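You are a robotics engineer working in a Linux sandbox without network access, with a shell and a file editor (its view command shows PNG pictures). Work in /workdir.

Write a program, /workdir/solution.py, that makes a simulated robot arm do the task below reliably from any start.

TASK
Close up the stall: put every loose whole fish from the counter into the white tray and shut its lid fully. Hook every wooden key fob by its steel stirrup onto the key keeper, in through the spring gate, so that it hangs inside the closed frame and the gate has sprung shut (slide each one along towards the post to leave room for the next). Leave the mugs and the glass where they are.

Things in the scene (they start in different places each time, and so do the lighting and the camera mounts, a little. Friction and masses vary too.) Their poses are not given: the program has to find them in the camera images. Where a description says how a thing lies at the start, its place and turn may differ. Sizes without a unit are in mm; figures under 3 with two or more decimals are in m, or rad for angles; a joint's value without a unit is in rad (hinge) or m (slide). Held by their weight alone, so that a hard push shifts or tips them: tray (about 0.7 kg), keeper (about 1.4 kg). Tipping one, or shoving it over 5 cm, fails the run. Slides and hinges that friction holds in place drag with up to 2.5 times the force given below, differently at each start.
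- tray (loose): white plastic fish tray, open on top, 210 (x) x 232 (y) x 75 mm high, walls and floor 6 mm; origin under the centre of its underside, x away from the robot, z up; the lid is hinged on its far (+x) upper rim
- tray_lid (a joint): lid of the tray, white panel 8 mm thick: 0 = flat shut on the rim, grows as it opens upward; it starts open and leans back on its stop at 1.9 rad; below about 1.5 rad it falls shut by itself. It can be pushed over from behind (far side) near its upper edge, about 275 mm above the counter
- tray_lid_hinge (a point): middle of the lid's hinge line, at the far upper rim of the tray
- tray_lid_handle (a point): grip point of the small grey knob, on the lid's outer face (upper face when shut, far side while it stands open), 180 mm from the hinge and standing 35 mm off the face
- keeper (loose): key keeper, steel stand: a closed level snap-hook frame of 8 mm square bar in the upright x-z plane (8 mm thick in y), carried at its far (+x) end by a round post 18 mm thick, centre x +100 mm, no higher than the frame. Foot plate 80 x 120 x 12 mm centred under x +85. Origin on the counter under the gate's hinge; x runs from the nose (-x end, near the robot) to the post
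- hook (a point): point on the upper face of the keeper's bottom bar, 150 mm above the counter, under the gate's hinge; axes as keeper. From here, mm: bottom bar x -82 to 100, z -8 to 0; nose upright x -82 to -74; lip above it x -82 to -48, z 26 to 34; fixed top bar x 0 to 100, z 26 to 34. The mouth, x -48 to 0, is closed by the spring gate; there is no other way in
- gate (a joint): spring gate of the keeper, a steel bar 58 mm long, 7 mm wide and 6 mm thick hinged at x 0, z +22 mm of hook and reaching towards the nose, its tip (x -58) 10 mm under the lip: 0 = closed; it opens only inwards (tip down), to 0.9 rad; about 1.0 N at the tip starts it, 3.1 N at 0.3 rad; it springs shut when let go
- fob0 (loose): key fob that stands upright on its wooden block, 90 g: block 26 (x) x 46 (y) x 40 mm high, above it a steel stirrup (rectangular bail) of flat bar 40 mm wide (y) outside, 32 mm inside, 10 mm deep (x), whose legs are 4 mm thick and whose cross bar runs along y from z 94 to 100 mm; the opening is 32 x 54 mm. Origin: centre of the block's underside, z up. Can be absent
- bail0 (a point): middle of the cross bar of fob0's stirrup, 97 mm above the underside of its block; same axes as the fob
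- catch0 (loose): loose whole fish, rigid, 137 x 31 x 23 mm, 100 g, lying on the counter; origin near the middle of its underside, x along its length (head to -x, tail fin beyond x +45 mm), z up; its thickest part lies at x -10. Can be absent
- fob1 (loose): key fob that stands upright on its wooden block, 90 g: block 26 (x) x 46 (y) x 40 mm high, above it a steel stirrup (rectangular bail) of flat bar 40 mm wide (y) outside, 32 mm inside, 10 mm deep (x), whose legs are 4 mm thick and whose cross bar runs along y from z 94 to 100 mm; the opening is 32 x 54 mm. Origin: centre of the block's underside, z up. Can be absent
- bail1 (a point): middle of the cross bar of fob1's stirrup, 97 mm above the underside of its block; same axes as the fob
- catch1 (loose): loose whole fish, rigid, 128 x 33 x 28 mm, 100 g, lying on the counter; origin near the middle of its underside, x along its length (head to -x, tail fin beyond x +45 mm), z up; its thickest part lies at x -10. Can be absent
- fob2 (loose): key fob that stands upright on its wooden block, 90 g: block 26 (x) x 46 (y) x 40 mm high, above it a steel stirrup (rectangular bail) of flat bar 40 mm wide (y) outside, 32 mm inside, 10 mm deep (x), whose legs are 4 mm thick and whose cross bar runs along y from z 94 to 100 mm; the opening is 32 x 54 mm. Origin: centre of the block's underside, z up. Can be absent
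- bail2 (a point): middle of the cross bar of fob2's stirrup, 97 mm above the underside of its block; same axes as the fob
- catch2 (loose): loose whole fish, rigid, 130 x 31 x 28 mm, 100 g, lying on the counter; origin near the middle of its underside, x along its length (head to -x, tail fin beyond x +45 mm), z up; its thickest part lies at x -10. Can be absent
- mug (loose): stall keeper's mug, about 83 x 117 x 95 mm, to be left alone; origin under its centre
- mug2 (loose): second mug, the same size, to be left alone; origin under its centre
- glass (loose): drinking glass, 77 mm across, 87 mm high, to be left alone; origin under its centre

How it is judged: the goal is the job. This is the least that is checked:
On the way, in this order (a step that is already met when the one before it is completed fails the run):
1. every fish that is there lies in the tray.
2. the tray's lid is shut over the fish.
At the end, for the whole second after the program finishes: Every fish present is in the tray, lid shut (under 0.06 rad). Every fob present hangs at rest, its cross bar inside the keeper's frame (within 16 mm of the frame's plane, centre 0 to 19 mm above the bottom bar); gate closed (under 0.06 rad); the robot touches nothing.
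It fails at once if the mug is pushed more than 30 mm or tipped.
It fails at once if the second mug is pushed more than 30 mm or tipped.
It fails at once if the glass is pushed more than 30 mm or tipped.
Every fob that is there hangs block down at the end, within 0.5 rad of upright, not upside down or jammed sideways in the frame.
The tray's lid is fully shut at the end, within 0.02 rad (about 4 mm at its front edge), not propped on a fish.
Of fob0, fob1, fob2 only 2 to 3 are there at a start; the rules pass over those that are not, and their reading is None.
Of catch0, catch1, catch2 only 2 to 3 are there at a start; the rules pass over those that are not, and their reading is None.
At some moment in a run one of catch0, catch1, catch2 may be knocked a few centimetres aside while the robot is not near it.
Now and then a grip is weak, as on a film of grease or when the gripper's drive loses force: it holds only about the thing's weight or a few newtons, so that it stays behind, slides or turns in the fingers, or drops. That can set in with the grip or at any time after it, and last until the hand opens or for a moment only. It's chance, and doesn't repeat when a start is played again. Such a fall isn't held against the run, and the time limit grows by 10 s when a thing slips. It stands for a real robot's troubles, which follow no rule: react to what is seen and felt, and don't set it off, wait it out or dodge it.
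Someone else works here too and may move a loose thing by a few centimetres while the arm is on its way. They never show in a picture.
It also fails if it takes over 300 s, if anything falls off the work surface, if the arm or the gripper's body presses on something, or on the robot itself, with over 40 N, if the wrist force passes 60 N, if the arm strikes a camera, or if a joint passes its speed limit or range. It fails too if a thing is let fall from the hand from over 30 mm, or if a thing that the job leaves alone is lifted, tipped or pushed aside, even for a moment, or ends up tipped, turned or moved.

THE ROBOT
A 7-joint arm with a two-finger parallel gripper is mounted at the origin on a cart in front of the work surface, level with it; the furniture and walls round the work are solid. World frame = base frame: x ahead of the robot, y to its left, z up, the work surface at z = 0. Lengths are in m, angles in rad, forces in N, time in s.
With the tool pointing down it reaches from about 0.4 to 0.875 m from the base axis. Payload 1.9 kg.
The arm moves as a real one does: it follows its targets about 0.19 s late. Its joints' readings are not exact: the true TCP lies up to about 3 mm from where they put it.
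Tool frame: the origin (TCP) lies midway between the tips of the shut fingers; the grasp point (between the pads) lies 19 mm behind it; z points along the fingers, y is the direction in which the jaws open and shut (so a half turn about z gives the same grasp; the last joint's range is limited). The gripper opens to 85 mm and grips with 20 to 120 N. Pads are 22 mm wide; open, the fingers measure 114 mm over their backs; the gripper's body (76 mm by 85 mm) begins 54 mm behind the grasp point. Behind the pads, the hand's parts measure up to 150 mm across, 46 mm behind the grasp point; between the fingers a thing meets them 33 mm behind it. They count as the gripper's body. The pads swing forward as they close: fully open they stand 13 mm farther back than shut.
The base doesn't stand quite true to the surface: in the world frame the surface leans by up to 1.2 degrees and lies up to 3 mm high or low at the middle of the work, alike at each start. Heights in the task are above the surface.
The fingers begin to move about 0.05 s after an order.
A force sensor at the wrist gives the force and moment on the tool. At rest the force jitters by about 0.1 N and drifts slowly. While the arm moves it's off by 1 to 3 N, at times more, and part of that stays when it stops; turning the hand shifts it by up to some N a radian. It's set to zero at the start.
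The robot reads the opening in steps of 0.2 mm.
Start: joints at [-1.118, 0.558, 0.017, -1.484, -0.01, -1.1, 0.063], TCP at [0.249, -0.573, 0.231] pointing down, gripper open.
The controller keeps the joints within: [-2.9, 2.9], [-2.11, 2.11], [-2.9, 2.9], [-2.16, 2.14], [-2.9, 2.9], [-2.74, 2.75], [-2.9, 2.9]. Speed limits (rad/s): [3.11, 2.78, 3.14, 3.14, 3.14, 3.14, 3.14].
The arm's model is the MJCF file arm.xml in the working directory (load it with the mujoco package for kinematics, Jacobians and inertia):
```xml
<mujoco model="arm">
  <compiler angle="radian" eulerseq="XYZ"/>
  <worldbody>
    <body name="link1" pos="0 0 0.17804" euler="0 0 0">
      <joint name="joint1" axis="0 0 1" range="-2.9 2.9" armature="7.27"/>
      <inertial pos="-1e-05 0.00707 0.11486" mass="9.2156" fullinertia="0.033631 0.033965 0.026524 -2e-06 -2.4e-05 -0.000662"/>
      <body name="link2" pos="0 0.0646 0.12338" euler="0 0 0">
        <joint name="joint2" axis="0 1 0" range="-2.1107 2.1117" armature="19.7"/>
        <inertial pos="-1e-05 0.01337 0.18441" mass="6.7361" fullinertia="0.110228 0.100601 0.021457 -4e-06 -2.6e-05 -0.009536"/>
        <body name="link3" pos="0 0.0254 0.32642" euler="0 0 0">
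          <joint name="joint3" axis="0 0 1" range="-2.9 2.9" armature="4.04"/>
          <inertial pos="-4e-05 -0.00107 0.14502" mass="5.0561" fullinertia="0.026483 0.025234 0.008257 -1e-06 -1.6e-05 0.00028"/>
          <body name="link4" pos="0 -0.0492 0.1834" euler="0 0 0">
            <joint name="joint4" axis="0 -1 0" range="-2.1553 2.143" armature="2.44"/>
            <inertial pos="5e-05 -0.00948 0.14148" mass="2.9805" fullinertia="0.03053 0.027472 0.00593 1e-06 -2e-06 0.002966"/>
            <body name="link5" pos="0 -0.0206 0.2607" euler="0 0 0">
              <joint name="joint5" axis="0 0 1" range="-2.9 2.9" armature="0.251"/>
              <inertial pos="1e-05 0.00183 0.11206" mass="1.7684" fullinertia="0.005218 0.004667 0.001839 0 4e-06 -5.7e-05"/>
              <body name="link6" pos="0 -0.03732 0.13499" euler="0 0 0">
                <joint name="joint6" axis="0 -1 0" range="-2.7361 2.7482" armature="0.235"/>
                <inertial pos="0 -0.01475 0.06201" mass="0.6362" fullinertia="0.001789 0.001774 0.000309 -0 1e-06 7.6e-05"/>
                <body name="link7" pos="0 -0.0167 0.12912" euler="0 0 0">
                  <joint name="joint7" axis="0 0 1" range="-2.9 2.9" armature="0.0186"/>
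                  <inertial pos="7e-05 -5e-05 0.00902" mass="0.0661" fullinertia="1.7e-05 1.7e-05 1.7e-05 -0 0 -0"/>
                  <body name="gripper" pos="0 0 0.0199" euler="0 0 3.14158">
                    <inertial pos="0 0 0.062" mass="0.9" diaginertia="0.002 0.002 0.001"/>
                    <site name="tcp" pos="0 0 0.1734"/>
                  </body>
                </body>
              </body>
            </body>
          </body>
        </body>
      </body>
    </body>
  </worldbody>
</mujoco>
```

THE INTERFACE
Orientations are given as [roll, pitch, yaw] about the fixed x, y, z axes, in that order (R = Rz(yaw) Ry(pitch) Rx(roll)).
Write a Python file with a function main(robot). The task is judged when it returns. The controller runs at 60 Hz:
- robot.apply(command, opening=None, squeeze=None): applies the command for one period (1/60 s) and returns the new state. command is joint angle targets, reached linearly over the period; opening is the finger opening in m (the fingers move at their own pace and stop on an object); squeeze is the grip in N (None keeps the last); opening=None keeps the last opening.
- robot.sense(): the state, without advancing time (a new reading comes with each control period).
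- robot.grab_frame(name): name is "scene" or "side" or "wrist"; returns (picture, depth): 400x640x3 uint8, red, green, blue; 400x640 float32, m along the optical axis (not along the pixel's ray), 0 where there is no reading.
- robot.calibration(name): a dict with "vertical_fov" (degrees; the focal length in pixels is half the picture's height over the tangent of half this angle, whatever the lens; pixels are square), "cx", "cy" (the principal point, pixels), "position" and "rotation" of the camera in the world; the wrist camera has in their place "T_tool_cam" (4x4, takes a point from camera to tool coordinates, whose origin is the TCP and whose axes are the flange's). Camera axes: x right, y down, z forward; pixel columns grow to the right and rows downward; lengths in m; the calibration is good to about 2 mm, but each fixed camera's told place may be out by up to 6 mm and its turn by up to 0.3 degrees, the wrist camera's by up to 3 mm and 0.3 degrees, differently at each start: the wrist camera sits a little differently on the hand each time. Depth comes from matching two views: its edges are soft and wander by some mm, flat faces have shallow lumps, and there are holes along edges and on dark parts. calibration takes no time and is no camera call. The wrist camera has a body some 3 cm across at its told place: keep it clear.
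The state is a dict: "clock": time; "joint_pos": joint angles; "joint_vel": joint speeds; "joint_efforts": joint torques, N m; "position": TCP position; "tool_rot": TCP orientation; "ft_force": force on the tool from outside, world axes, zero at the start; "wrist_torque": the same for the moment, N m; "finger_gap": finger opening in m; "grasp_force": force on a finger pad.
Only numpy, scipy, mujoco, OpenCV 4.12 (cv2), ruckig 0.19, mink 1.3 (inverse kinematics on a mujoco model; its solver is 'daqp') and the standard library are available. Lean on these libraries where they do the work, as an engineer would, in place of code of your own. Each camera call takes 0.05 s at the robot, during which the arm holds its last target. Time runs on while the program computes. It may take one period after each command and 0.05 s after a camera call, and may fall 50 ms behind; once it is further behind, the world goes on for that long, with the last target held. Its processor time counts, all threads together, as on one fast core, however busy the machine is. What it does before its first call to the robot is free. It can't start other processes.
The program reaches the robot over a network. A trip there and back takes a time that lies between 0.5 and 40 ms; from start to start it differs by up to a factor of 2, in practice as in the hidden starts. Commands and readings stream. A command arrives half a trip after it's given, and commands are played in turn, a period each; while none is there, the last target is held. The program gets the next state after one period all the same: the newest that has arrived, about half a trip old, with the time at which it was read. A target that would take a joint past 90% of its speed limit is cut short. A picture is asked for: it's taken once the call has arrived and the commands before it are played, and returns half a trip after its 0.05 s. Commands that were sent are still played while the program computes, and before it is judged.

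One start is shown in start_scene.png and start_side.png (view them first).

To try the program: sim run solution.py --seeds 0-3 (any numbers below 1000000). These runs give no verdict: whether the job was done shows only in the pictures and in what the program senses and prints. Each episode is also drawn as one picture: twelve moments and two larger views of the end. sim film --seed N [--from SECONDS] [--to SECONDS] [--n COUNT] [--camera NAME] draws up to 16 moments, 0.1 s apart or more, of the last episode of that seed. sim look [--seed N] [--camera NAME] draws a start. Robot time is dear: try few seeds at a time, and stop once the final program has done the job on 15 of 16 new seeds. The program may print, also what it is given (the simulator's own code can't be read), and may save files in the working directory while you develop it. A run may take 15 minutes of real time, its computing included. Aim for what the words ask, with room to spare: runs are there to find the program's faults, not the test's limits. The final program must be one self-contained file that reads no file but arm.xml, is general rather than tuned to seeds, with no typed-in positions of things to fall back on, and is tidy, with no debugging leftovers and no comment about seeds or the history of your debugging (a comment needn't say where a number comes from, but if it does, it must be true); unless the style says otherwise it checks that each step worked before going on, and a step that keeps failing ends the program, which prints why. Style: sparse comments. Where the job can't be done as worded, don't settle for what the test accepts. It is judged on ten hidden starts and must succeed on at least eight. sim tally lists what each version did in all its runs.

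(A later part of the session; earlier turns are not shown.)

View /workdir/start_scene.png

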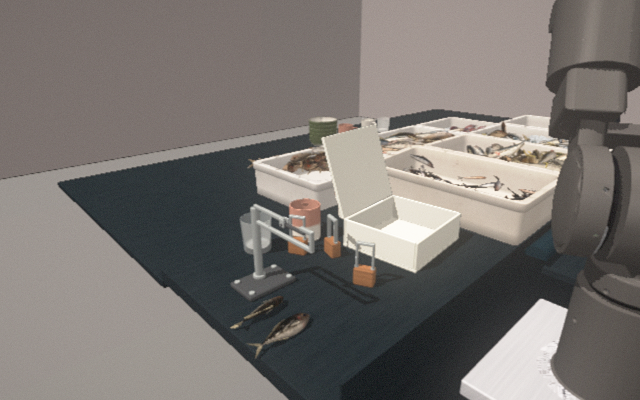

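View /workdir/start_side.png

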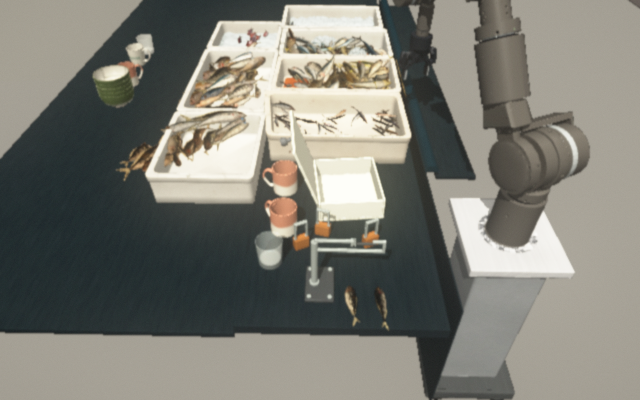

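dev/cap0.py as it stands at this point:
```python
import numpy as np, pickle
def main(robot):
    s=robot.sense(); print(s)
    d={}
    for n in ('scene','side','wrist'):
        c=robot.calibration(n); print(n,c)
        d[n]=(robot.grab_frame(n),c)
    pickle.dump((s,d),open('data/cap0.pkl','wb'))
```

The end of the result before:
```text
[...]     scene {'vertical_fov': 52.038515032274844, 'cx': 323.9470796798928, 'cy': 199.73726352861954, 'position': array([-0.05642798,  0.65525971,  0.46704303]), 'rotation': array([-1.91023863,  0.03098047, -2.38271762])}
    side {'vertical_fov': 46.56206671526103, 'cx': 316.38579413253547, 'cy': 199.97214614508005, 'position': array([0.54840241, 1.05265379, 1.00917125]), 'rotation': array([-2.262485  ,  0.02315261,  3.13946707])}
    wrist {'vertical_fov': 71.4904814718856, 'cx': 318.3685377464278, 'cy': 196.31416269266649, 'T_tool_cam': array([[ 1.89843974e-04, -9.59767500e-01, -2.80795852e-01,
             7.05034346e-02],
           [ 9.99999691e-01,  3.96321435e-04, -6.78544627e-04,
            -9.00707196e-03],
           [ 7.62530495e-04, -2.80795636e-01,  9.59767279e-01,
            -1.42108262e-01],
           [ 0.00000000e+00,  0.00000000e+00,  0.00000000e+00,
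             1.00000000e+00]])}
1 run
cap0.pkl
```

```bash
cd /workdir; cat > dev/u.py <<'E'
import numpy as np, pickle, cv2
from scipy.spatial.transform import Rotation as Ro
def cloud(depth,c,s=None):
    f=200/np.tan(np.radians(c['vertical_fov'])/2)
    v,u=np.mgrid[:400,:640]
    P=np.dstack([(u-c['cx'])/f*depth,(v-c['cy'])/f*depth,depth])
    if 'T_tool_cam' in c:
        T=np.eye(4);T[:3,:3]=Ro.from_euler('xyz',s['tool_rot']).as_matrix();T[:3,3]=s['position'];T=T@c['T_tool_cam']
        R,t=T[:3,:3],T[:3,3]
    else: R,t=Ro.from_euler('xyz',c['rotation']).as_matrix(),c['position']
    return P@R.T+t
def top(P,col,x0=0.2,x1=1.0,y0=-0.4,y1=0.6,res=0.00125):
    o=np.argsort(P[:,2]);P=P[o];col=col[o]
    H,W=int((x1-x0)/res),int((y1-y0)/res)
    i=((x1-P[:,0])/res).astype(int);j=((y1-P[:,1])/res).astype(int)
    m=(i>=0)&(i<H)&(j>=0)&(j<W)&(P[:,2]>-0.05)&(P[:,2]<0.33)
    im=np.full((H,W,3),(60,0,60),np.uint8);im[i[m],j[m]]=col[m][:,::-1]
    h=np.zeros((H,W,3),np.uint8);h[i[m],j[m]]=cv2.applyColorMap(np.clip((P[m,2]+0.02)/0.22*255,0,255).astype(np.uint8)[:,None],cv2.COLORMAP_TURBO)[:,0]
    for a in (im,h):
        for x in np.arange(np.ceil(x0*10)/10,x1,.1): cv2.putText(a,f'{x:.1f}',(0,int((x1-x)/res)),0,.4,(0,255,0)); a[min(H-1,int((x1-x)/res)),::6]=(0,255,0)
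        for y in np.arange(np.ceil(y0*10)/10,y1,.1): cv2.putText(a,f'{y:.1f}',(int((y1-y)/res),10),0,.4,(0,255,0)); a[::6,min(W-1,int((y1-y)/res))]=(0,255,0)
    return im,h
def dimg(d,lo,hi):
    a=cv2.applyColorMap(np.clip((d-lo)/(hi-lo)*255,0,255).astype(np.uint8),cv2.COLORMAP_TURBO);a[d==0]=0;return a
E
python -c "
import sys;sys.path.insert(0,'dev')
from u import *
s,d=pickle.load(open('data/cap0.pkl','rb'))
rows=[];Ps=[];Cs=[]
for n,(lo,hi) in zip(d,((.5,1.5),(.9,1.7),(.05,.6))):
    (im,de),c=d[n];rows.append(np.hstack([im[...,::-1],dimg(de,lo,hi)]))
    if n!='wrist':
        P=cloud(de,c);Ps.append(P[de>0]);Cs.append(im[de>0])
cv2.imwrite('pics/a.png',np.vstack(rows))
cv2.imwrite('pics/b.png',np.hstack(top(np.vstack(Ps),np.vstack(Cs))))
"
```

View /workdir/pics/a.png

View /workdir/pics/b.png

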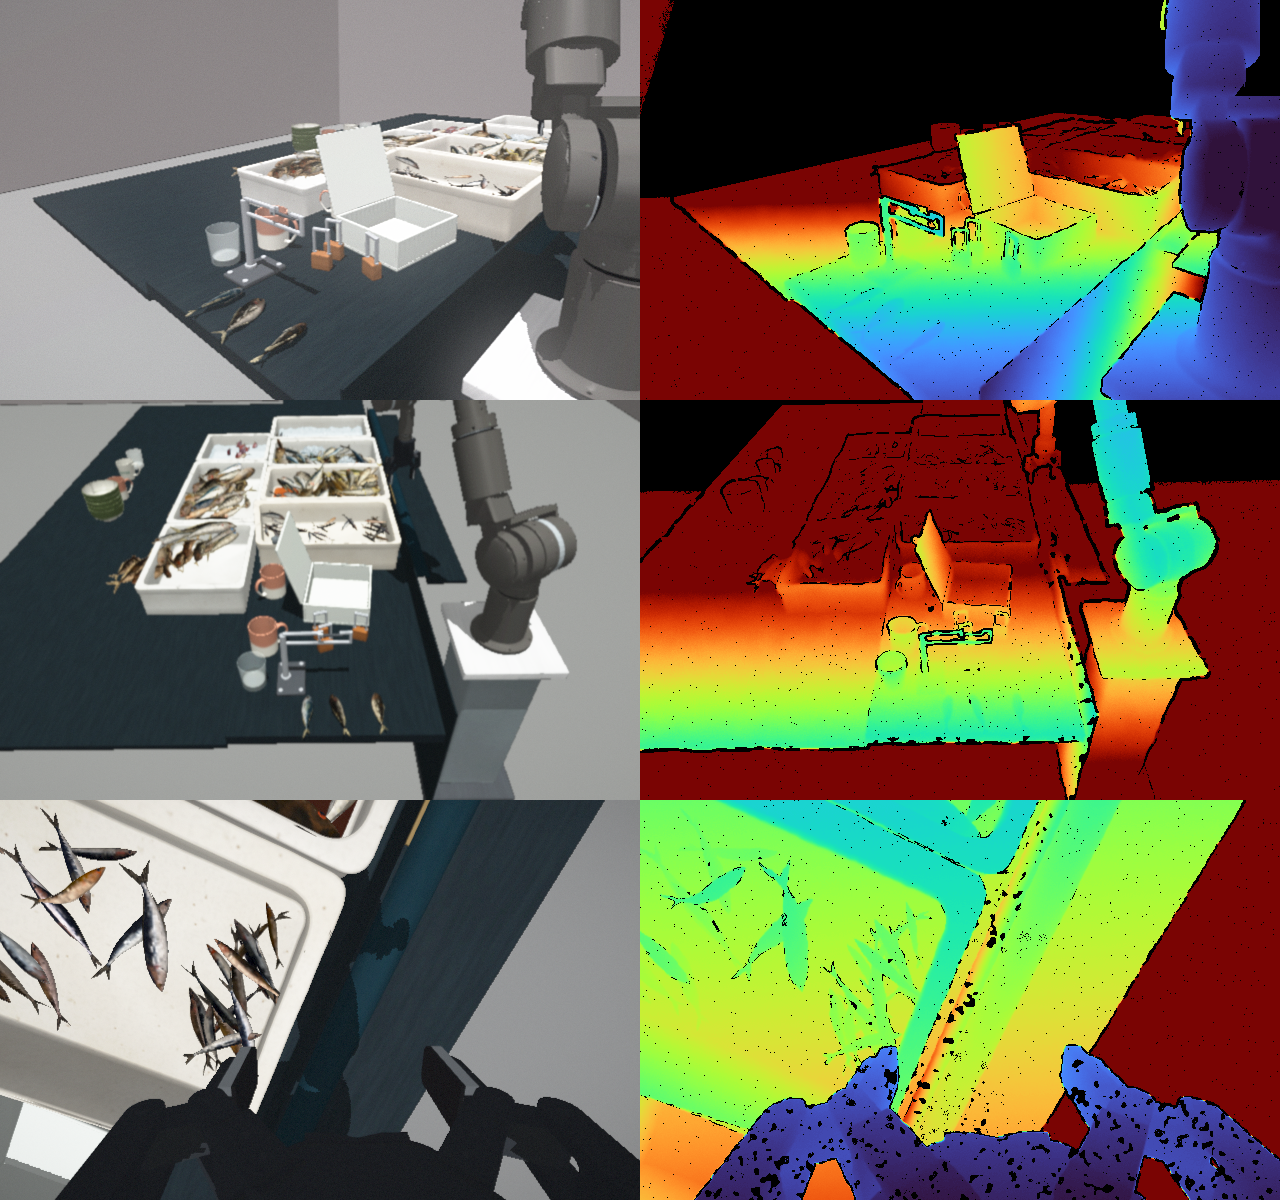

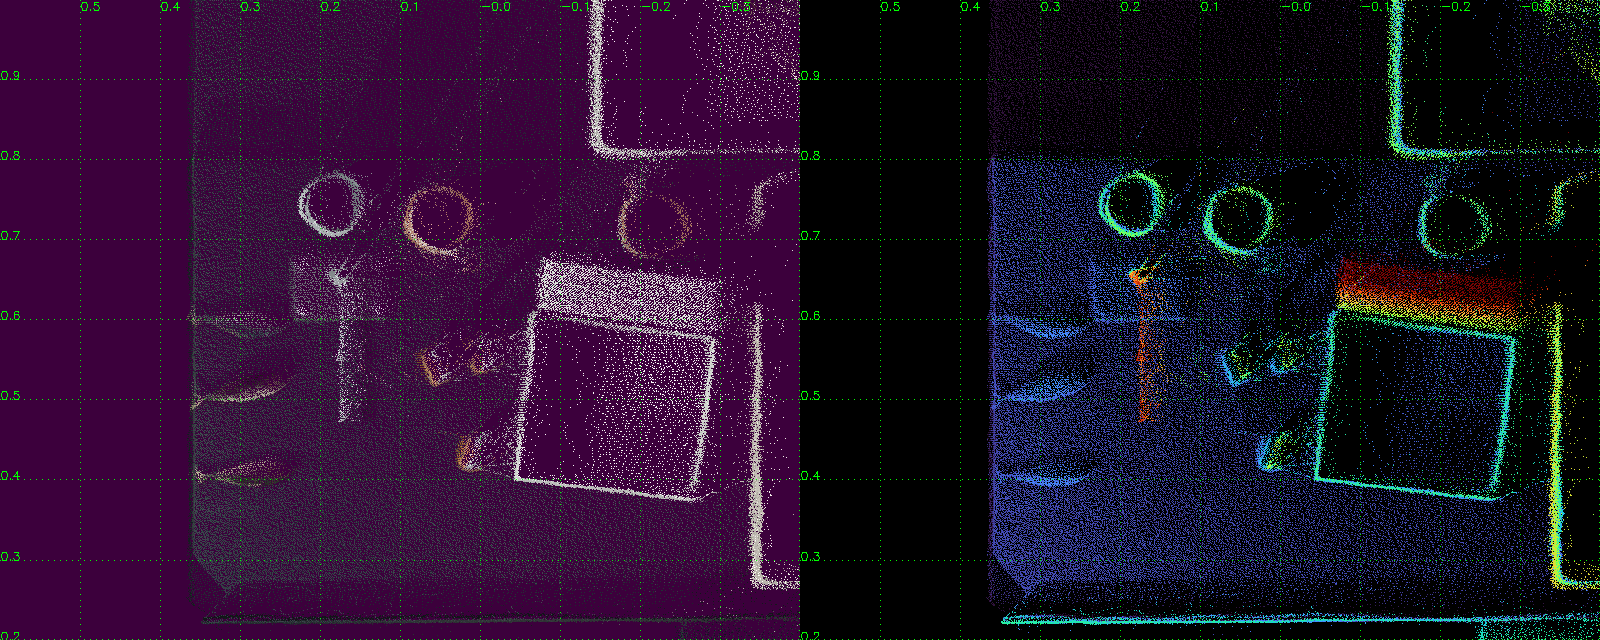

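```bash
cd /workdir; cat > dev/motion.py <<'E'
import numpy as np, mujoco, mink, cv2
from ruckig import Ruckig, InputParameter, Trajectory
from scipy.spatial.transform import Rotation
DT=1/60
def rot(axis,a): return Rotation.from_euler(axis,a).as_matrix()
def down(yaw): return rot('z',yaw)@np.diag([1.,-1,-1])
class Arm:
    def __init__(s,robot):
        s.robot=robot
        s.model=mujoco.MjModel.from_xml_path('arm.xml')
        s.cfg=mink.Configuration(s.model)
        s.task=mink.FrameTask('tcp','site',1.0,0.5,lm_damping=1e-4)
        s.post=mink.PostureTask(s.model,cost=np.array([0,0,0.02,0,0,0,0])+1e-4)
        s.post.set_target(np.array([0,.4,0,-1.6,0,-1.1,0]))
        s.lim=[mink.ConfigurationLimit(s.model,min_distance_from_limits=0.03)]
    def start(s):
        s.state=s.robot.sense(); s.q=s.state['joint_pos'].copy()
        s.cfg.update(s.q);T=s.cfg.get_transform_frame_to_world('tcp','site')
        s.p=T.translation().copy();s.R=T.rotation().as_matrix()
    def ik(s,p,R,q,n=2):
        s.cfg.update(q)
        s.task.set_target(mink.SE3.from_rotation_and_translation(mink.SO3.from_matrix(R),p))
        for _ in range(n):
            s.cfg.integrate_inplace(mink.solve_ik(s.cfg,[s.task,s.post],1.0,'daqp',damping=1e-6,limits=s.lim),1.0)
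        return s.cfg.q
    def move(s,p,R=None,v=0.35,w=1.2):
        R=s.R if R is None else R
        p0,R0=s.p,s.R;d=np.array(p)-p0;r=Rotation.from_matrix(R@R0.T).as_rotvec()
        k=max(np.linalg.norm(d)/v,np.linalg.norm(r)/w,1e-3)
        i=InputParameter(1);i.target_position=[1.];i.max_velocity=[1/k];i.max_acceleration=[3/k];i.max_jerk=[20/k]
        t=Trajectory(1);Ruckig(1).calculate(i,t)
        for u in np.arange(DT,t.duration+DT,DT):
            a=t.at_time(min(u,t.duration))[0][0]
            s.p=p0+a*d;s.R=Rotation.from_rotvec(a*r).as_matrix()@R0
            s.q=s.ik(s.p,s.R,s.q);s.state=s.robot.apply(s.q)
    def wait(s,t,**k):
        for _ in range(round(t/DT)): s.state=s.robot.apply(s.q,**k)
E
python -c "
import sys,time;sys.path.insert(0,'dev')
from motion import *
np.set_printoptions(precision=2,suppress=True)
a=Arm(None)
for z in (0.01,0.08,0.2,0.35,0.45):
  for x in (0.3,0.34,0.38,0.42,0.7,0.8):
    t=time.time();q=a.ik(np.array([x,0,z]),down(0),np.array([0,.4,0,-1.6,0,-1.1,0]),50);t=time.time()-t
    T=a.cfg.get_transform_frame_to_world('tcp','site')
    print(x,z,q,(T.translation()-[x,0,z])*1000,T.rotation().as_matrix()[:,2],round(t/50*1e3,2))
"
```

```text
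0.3 0.01 [ 0.71  0.74 -0.46 -2.13 -2.87  0.47 -2.87] [ 62.08 153.61   4.07] [-0.06 -0.21 -0.98] 0.11
0.34 0.01 [ 0.62  1.01 -0.9  -2.13  1.3  -0.76 -1.18] [7.66 0.   0.08] [-0.01  0.   -1.  ] 0.07
0.38 0.01 [ 0.4   0.77 -0.48 -2.13  0.84 -0.44 -0.75] [ 1.75  0.   -0.21] [-0.  0. -1.] 0.08
0.42 0.01 [ 0.22  0.69 -0.19 -2.13  0.36 -0.36 -0.27] [ 0.5   0.   -0.04] [-0.  0. -1.] 0.07
0.7 0.01 [ 0.05  0.94  0.   -1.39 -0.   -0.82  0.05] [-0. -0.  0.] [ 0.  0. -1.] 0.07
0.8 0.01 [ 0.04  1.11  0.   -0.98 -0.   -1.05  0.04] [-0. -0.  0.] [ 0. -0. -1.] 0.07
0.3 0.08 [ 0.75  1.17 -1.37 -2.13  1.64 -1.06 -1.6 ] [124.29 -28.93  18.59] [ 0.31 -0.07 -0.95] 0.07
0.34 0.08 [ 0.67  0.78 -0.88 -2.13  0.97 -0.72 -0.87] [5.13 0.   0.63] [-0.01  0.   -1.  ] 0.07
0.38 0.08 [ 0.44  0.6  -0.49 -2.13  0.54 -0.54 -0.45] [1.79 0.   0.13] [-0.  0. -1.] 0.07
0.42 0.08 [ 0.21  0.52 -0.17 -2.13  0.18 -0.51 -0.09] [ 0.56 -0.    0.09] [-0.  0. -1.] 0.07
0.7 0.08 [ 0.05  0.85  0.   -1.36 -0.   -0.93  0.05] [-0. -0.  0.] [ 0.  0. -1.] 0.07
0.8 0.08 [ 0.04  1.03  0.   -0.96 -0.   -1.15  0.04] [-0. -0.  0.] [ 0. -0. -1.] 0.07
0.3 0.2 [ 0.92  0.43 -1.   -2.13  0.49 -0.84 -0.38] [ 5.26 -0.    2.02] [-0.01  0.   -1.  ] 0.07
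0.34 0.2 [ 0.58  0.28 -0.56 -2.13  0.21 -0.79 -0.1 ] [ 2.62 -0.    1.24] [-0.  0. -1.] 0.07
0.38 0.2 [ 0.22  0.23 -0.15 -2.13  0.05 -0.79  0.04] [ 0.65 -0.    0.35] [-0.  0. -1.] 0.07
0.42 0.2 [ 0.08  0.26 -0.   -2.07  0.   -0.81  0.08] [ 0. -0.  0.] [-0.  0. -1.] 0.07
0.7 0.2 [ 0.05  0.72  0.   -1.27 -0.   -1.15  0.05] [-0. -0. -0.] [ 0.  0. -1.] 0.07
0.8 0.2 [ 0.04  0.94  0.   -0.83 -0.   -1.37  0.04] [-0. -0. -0.] [ 0. -0. -1.] 0.07
0.3 0.35 [ 0.11 -0.15 -0.   -2.06  0.   -1.23  0.11] [ 0. -0.  0.] [-0.  0. -1.] 0.07
0.34 0.35 [ 0.1  -0.06 -0.   -1.99 -0.   -1.22  0.1 ] [ 0. -0.  0.] [-0.  0. -1.] 0.07
0.38 0.35 [ 0.09  0.02 -0.   -1.91  0.   -1.21  0.09] [ 0. -0.  0.] [-0.  0. -1.] 0.07
0.42 0.35 [ 0.08  0.09 -0.   -1.83  0.   -1.22  0.08] [ 0. -0. -0.] [-0.  0. -1.] 0.07
0.7 0.35 [ 0.05  0.64  0.   -1.02 -0.   -1.48  0.05] [-0. -0. -0.] [ 0. -0. -1.] 0.07
0.8 0.35 [ 0.04  0.93  0.   -0.47 -0.   -1.74  0.04] [-0. -0. -0.] [ 0. -0. -1.] 0.07
0.3 0.45 [ 0.11 -0.19  0.   -1.84  0.   -1.5   0.11] [ 0. -0. -0.] [-0.  0. -1.] 0.08
0.34 0.45 [ 0.1  -0.11  0.   -1.77  0.   -1.48  0.1 ] [ 0. -0. -0.] [-0.  0. -1.] 0.07
0.38 0.45 [ 0.09 -0.03  0.   -1.7   0.   -1.47  0.09] [ 0. -0. -0.] [ 0.  0. -1.] 0.07
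0.42 0.45 [ 0.08  0.05  0.   -1.62 -0.   -1.47  0.08] [ 0. -0. -0.] [ 0.  0. -1.] 0.08
0.7 0.45 [ 0.05  0.65  0.   -0.75 -0.   -1.74  0.05] [-0. -0. -0.] [ 0. -0. -1.] 0.07
0.8 0.45 [ 0.04  1.48  0.04  1.02 -0.04 -2.67  0.04] [-114.83  -11.54  -74.39] [ 0.01  0.02 -1.  ] 0.07
```

```bash
cd /workdir; sed -i 's/\[0,0,0.02,0,0,0,0\]/[0,0,0.004,0,0,0,0]/' dev/motion.py; cat dev/motion.py > dev/cap1.py; cat >> dev/cap1.py <<'E'
import pickle,time
def main(robot):
    a=Arm(robot);a.start();out=[]
    def snap(n='wrist'):
        out.append((n,robot.grab_frame(n),robot.calibration(n),robot.sense()))
    snap('scene');snap('side')
    a.move(a.p+[0,0,0.14]);a.move([0.5,-0.15,0.37],down(0),v=.5);a.wait(.5);snap()
    a.move([0.5,0.15,0.35]);a.wait(.5);snap()
    a.move([0.47,0.18,0.24]);a.wait(.5,opening=0.04);snap()
    a.move([0.47,0.06,0.23]);a.wait(.5,opening=0.0);snap();snap('scene')
    a.move([0.5,0.27,0.24],down(np.pi/2));a.wait(.5,opening=0.085);snap()
    print(a.state['position']-a.p,a.state['ft_force'])
    pickle.dump(out,open(f"data/cap1_{out[0][2]['position'][0]:.4f}.pkl",'wb'))
E
sim run dev/cap1.py --seeds 0-4; ls -tr data
```

```text
seed 0: ran (11.53 s)
  peaks (forces smoothed over 0.04 s; joint_speed as a share of its limit): {'wrist_N': 1.47, 'joint_speed': 0.31}
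  printed:
    [-0.00035295 -0.00011566 -0.00010184] [-1.48914737 -3.20951518  0.1737793 ]
seed 1: ran (11.53 s)
  peaks (forces smoothed over 0.04 s; joint_speed as a share of its limit): {'wrist_N': 1.47, 'joint_speed': 0.31}
  printed:
    [-3.50659039e-04 -1.25760047e-04 -9.77698451e-05] [-0.84418085  2.40692245  0.32179664]
seed 2: ran (11.55 s)
  peaks (forces smoothed over 0.04 s; joint_speed as a share of its limit): {'wrist_N': 1.47, 'joint_speed': 0.31}
  printed:
    [-3.52136884e-04 -1.50166962e-04 -9.82547480e-05] [-0.61864776  0.35394877 -0.17045951]
seed 3: ran (11.56 s)
  peaks (forces smoothed over 0.04 s; joint_speed as a share of its limit): {'wrist_N': 1.47, 'joint_speed': 0.31}; upsets: ['catch0 was moved 25 mm at 5.8 s']
  printed:
    [-0.00035616 -0.00014782 -0.00010075] [-0.71950427 -0.54106794 -0.22408176]
seed 4: ran (11.5 s)
  peaks (forces smoothed over 0.04 s; joint_speed as a share of its limit): {'wrist_N': 1.46, 'joint_speed': 0.31}
  printed:
    [-3.41432855e-04 -1.44081109e-04 -9.94082458e-05] [1.9427606  0.9898141  0.17865249]
seed 0 drawn, picture: /workdir/pics/film_6_0.png
seed 1 drawn, picture: /workdir/pics/film_6_1.png
seed 2 drawn, picture: /workdir/pics/film_6_2.png
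seed 3 drawn, picture: /workdir/pics/film_6_3.png
seed 4 drawn, picture: /workdir/pics/film_6_4.png
5 run
cap0.pkl
cap1_-0.0564.pkl
cap1_-0.0612.pkl
cap1_-0.0517.pkl
cap1_-0.0403.pkl
cap1_-0.0454.pkl
```

```bash
cd /workdir; i=0; for f in $(ls -tr data/cap1_*); do mv $f data/s$i.pkl; i=$((i+1)); done; python -c "
import sys;sys.path.insert(0,'dev')
from u import *
d=pickle.load(open('data/s0.pkl','rb'))
rows=[]
for k,(lo,hi) in zip((2,4,5,7),((.2,.6),(.1,.45),(.1,.45),(.1,.45))):
    n,(im,de),c,s=d[k];rows.append(np.hstack([im[...,::-1],dimg(de,lo,hi)]))
cv2.imwrite('pics/a.png',np.vstack(rows))
rows=[]
for i in range(1,5):
  d=pickle.load(open(f'data/s{i}.pkl','rb'));Ps=[];Cs=[]
  for k in (2,3):
    n,(im,de),c,s=d[k];P=cloud(de,c,s);Ps.append(P[de>0]);Cs.append(im[de>0])
  rows.append(top(np.vstack(Ps),np.vstack(Cs),x0=.25,x1=.85,y0=-.4,y1=.42)[1])
cv2.imwrite('pics/b.png',np.vstack([np.hstack(rows[:2]),np.hstack(rows[2:])]))
"
```

View /workdir/pics/a.png

View /workdir/pics/b.png

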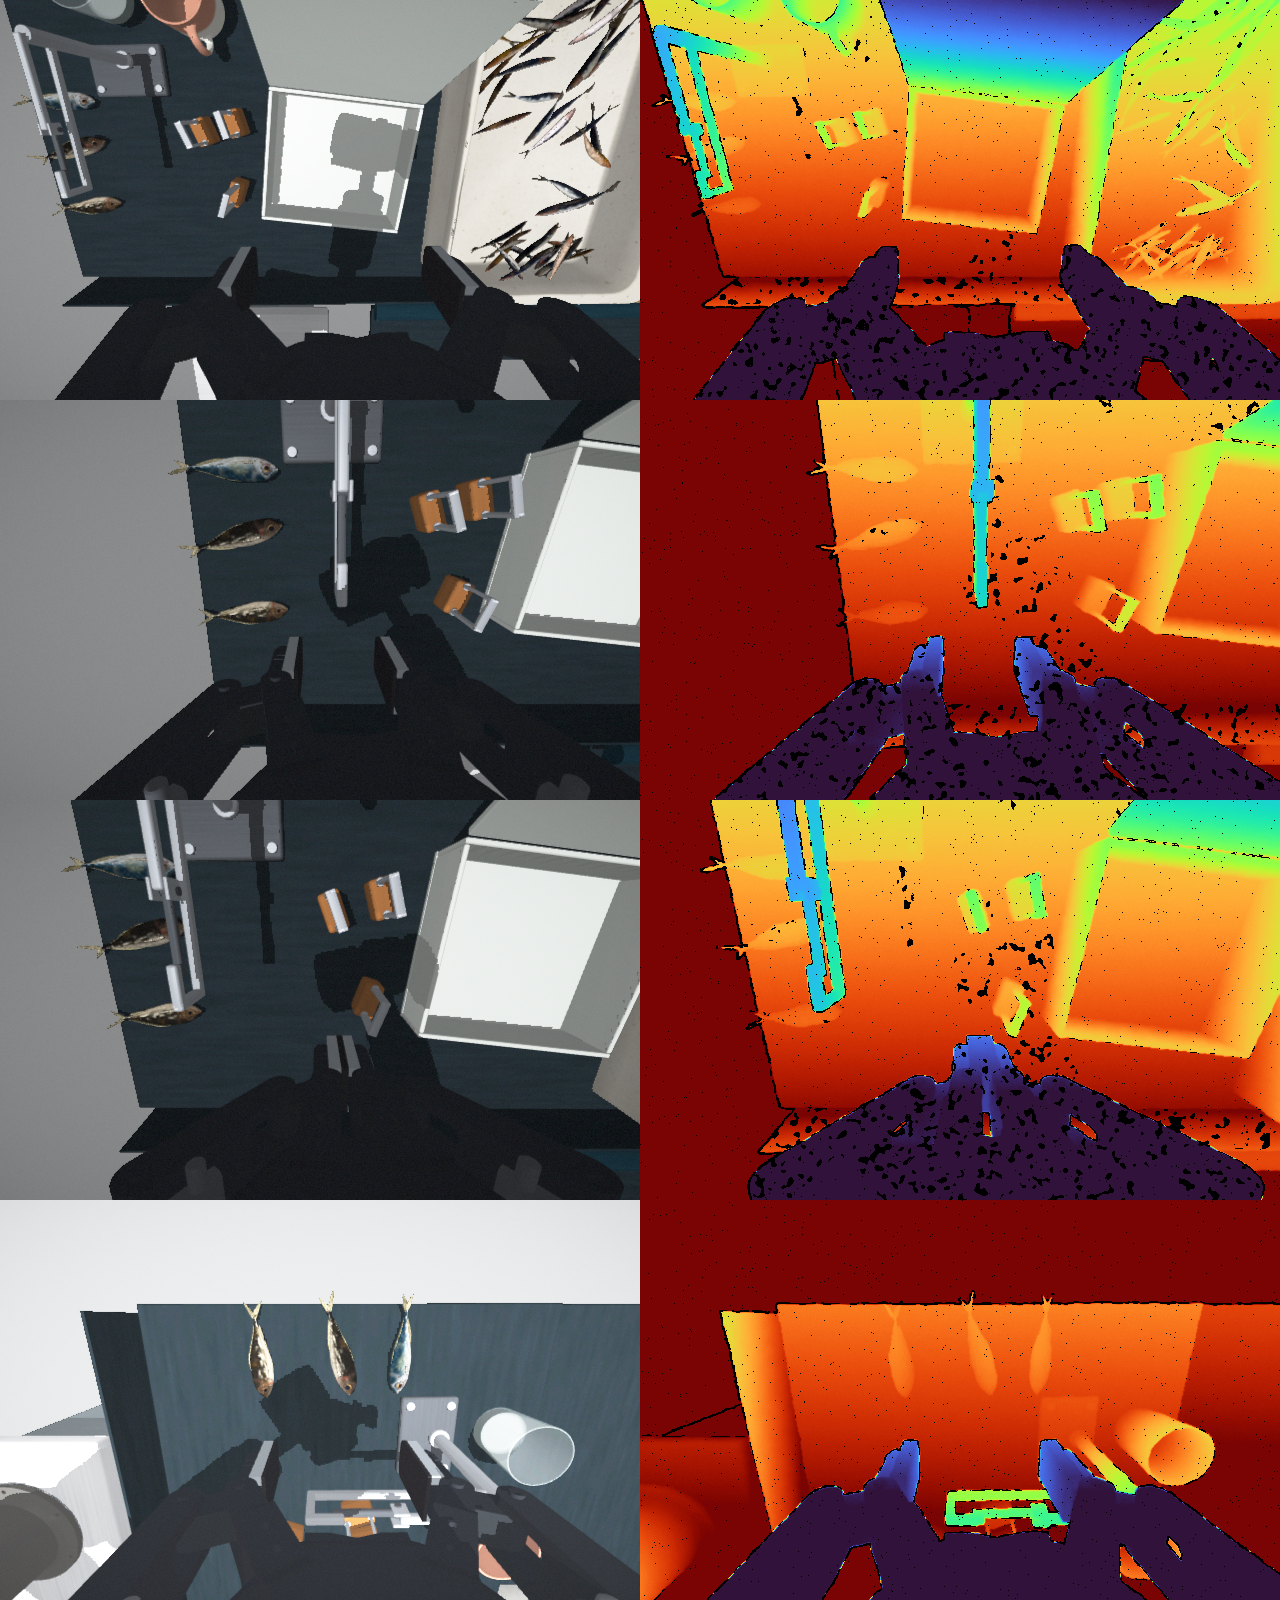

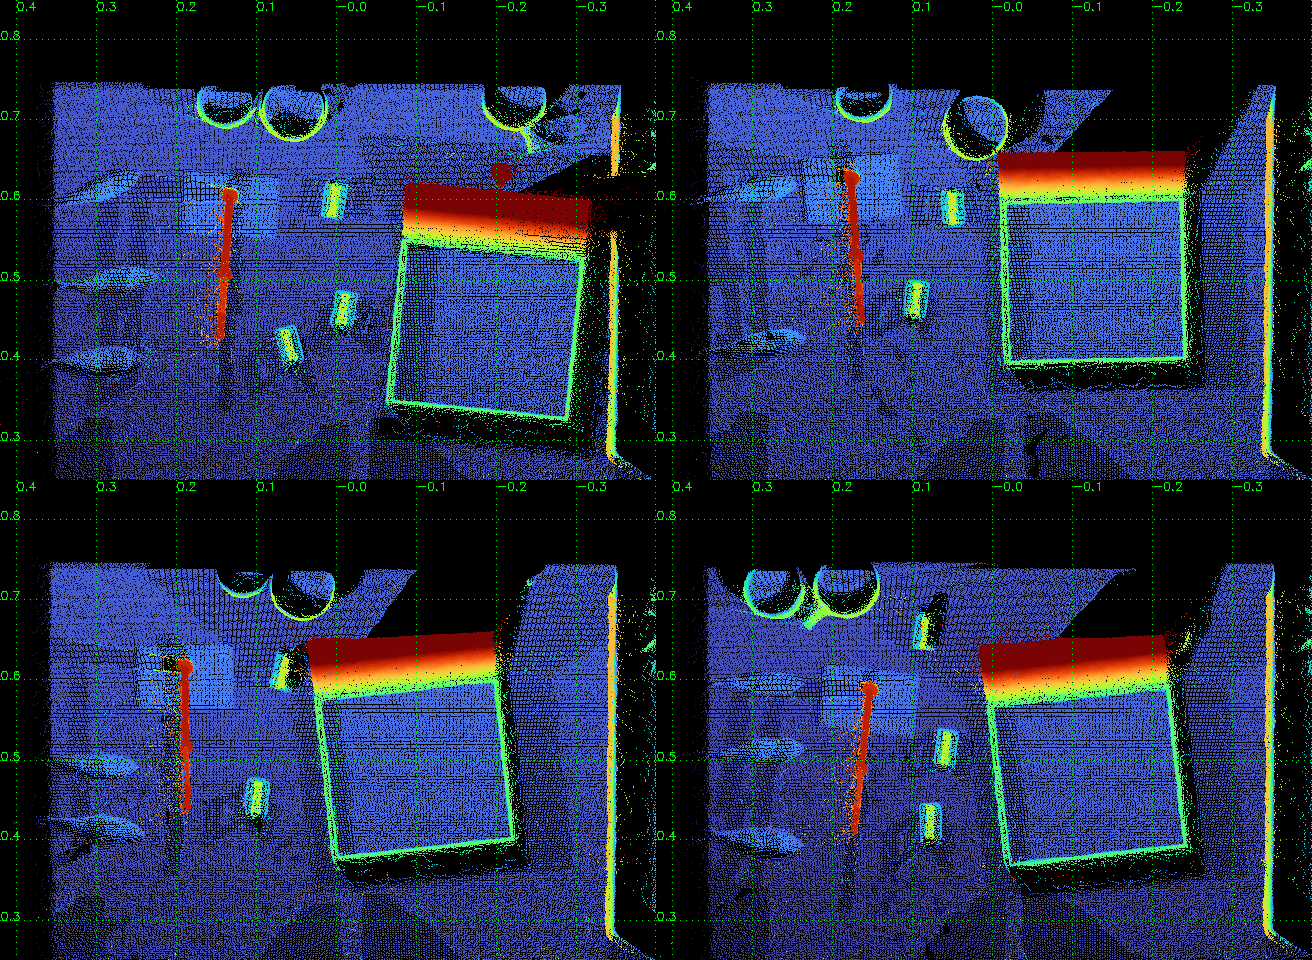

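```bash
cd /workdir; python -c "
import sys;sys.path.insert(0,'dev')
from u import *
d=pickle.load(open('data/s0.pkl','rb'))
z=lambda a,x,y,w=160,h=130:cv2.resize(a[y:y+h,x:x+w],None,fx=4,fy=4,interpolation=cv2.INTER_CUBIC)
g=lambda k:d[k][1][0][...,::-1]
e=pickle.load(open('data/s4.pkl','rb'))
cv2.imwrite('pics/a.png',np.vstack([np.hstack([z(g(5),110,70),z(g(4),390,50)]),np.hstack([z(g(7),290,260),z(g(5),270,170)])]))
import matplotlib
" 2>&1 | tail -1
python -c "
import sys;sys.path.insert(0,'dev')
from u import *
np.set_printoptions(precision=4,suppress=True)
def sc(P,a,b,c0,k=4000,W=640,H=400,col=(255,255,255),im=None):
    im=np.zeros((H,W,3),np.uint8) if im is None else im
    for t in range(-20,21):
        im[:,np.clip(int(W/2+t*.01*k),0,W-1)]=np.maximum(im[:,np.clip(int(W/2+t*.01*k),0,W-1)],50);im[np.clip(int(H/2+t*.01*k),0,H-1)]=np.maximum(im[np.clip(int(H/2+t*.01*k),0,H-1)],50)
    u=(W/2+(P[:,a]-c0[0])*k).astype(int);v=(H/2-(P[:,b]-c0[1])*k).astype(int);m=(u>=0)&(u<W)&(v>=0)&(v<H);im[v[m],u[m]]=col;return im
d=pickle.load(open('data/s0.pkl','rb'))
rows=[]
for k in (4,5):
    n,(im,de),c,s=d[k];P=cloud(de,c,s)[de>0]
    K=P[(P[:,2]>.12)&(P[:,2]<.21)&(abs(P[:,1]-.18)<.03)]
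    rows.append(np.hstack([sc(K,0,2,(.53,.17)),sc(K,0,1,(.53,.18))]))
for k in (4,5):
    n,(im,de),c,s=d[k];P=cloud(de,c,dict(tool_rot=[0,0,0],position=[0,0,0]))[de>0]
    K=P[(P[:,2]<.02)]*[1,1,-1]
    rows.append(np.hstack([sc(K,1,2,(0,.04)),sc(K,0,2,(0,.04))]))
cv2.imwrite('pics/b.png',np.vstack(rows))
for i in range(5):
  d=pickle.load(open(f'data/s{i}.pkl','rb'));print(d[2][2]['T_tool_cam'][:3,3],d[2][2]['vertical_fov'])
  for k in (0,1,2,3,4,5,7):
    n,(im,de),c,s=d[k];P=cloud(de,c,s)[de>0];P=P[(abs(P[:,2])<.02)&(P[:,0]>.3)&(P[:,0]<.75)&(abs(P[:,1])<.32)]
    A=np.c_[P[:,0]-.5,P[:,1]-.1,np.ones(len(P))];m=np.ones(len(P),bool)
    for t in (.006,.003,.002,.002): w=np.linalg.lstsq(A[m],P[m,2],rcond=None)[0];m=abs(A@w-P[:,2])<t
    print(i,n,w,np.std((A@w-P[:,2])[m]).round(4),m.mean().round(2))
"
```

View /workdir/pics/a.png

View /workdir/pics/b.png

```text
ModuleNotFoundError: No module named 'matplotlib'
[ 0.0705 -0.009  -0.1421] 71.4904814718856
0 scene [ 0.0109 -0.0033  0.0004] 0.001 0.72
0 side [ 0.0134 -0.0095 -0.0044] 0.0011 0.41
0 wrist [ 0.0135 -0.0137  0.0034] 0.0011 0.58
0 wrist [ 0.0113 -0.0068  0.0013] 0.0009 0.63
0 wrist [ 0.0119 -0.0041  0.0008] 0.0008 0.71
0 wrist [ 0.0096 -0.0147  0.002 ] 0.0011 0.6
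0 wrist [ 0.0086 -0.0085  0.0013] 0.0008 0.85
[ 0.0705 -0.009  -0.1421] 71.4904814718856
1 scene [ 0.0167 -0.0043 -0.0056] 0.001 0.66
1 side [ 0.0146 -0.0091 -0.0044] 0.0011 0.42
1 wrist [ 0.0076 -0.0171  0.0006] 0.0011 0.58
1 wrist [ 0.0102 -0.011   0.0006] 0.0009 0.7
1 wrist [ 0.0102 -0.0113  0.0004] 0.0009 0.72
1 wrist [ 0.0044 -0.0175  0.0006] 0.0011 0.61
1 wrist [ 0.0151 -0.0075  0.    ] 0.0008 0.85
[ 0.0705 -0.009  -0.1421] 71.4904814718856
2 scene [ 0.0181 -0.0111  0.0035] 0.001 0.73
2 side [ 0.018  -0.0147  0.0073] 0.0011 0.46
2 wrist [ 0.0131 -0.0076  0.0035] 0.0009 0.58
2 wrist [ 0.013  -0.0135  0.003 ] 0.0011 0.56
2 wrist [ 0.0155 -0.0157  0.0028] 0.0011 0.56
2 wrist [ 0.0144 -0.0177  0.0034] 0.0011 0.57
2 wrist [ 0.0106 -0.0091  0.0023] 0.0008 0.88
[ 0.0705 -0.009  -0.1421] 71.4904814718856
3 scene [ 0.0161 -0.0049 -0.0036] 0.001 0.68
3 side [ 0.0113 -0.0155  0.0027] 0.0011 0.42
3 wrist [ 0.0117 -0.0047  0.0011] 0.0009 0.65
3 wrist [ 0.0119 -0.0077  0.0007] 0.0009 0.64
3 wrist [ 0.0143 -0.0192  0.0017] 0.0011 0.57
3 wrist [ 0.0127 -0.0187  0.0016] 0.0011 0.53
3 wrist [ 0.0115 -0.009   0.0007] 0.0008 0.85
[ 0.0705 -0.009  -0.1421] 71.4904814718856
4 scene [ 0.0138 -0.0097  0.0029] 0.001 0.66
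4 side [ 0.0149 -0.0111 -0.0021] 0.0011 0.38
4 wrist [ 0.0115 -0.006  -0.002 ] 0.0009 0.59
4 wrist [ 0.0091 -0.01   -0.0022] 0.0009 0.58
4 wrist [ 0.0088 -0.018  -0.0015] 0.0011 0.56
4 wrist [ 0.0101 -0.0197 -0.0012] 0.0011 0.57
4 wrist [ 0.0117 -0.0089 -0.0023] 0.0008 0.78
```

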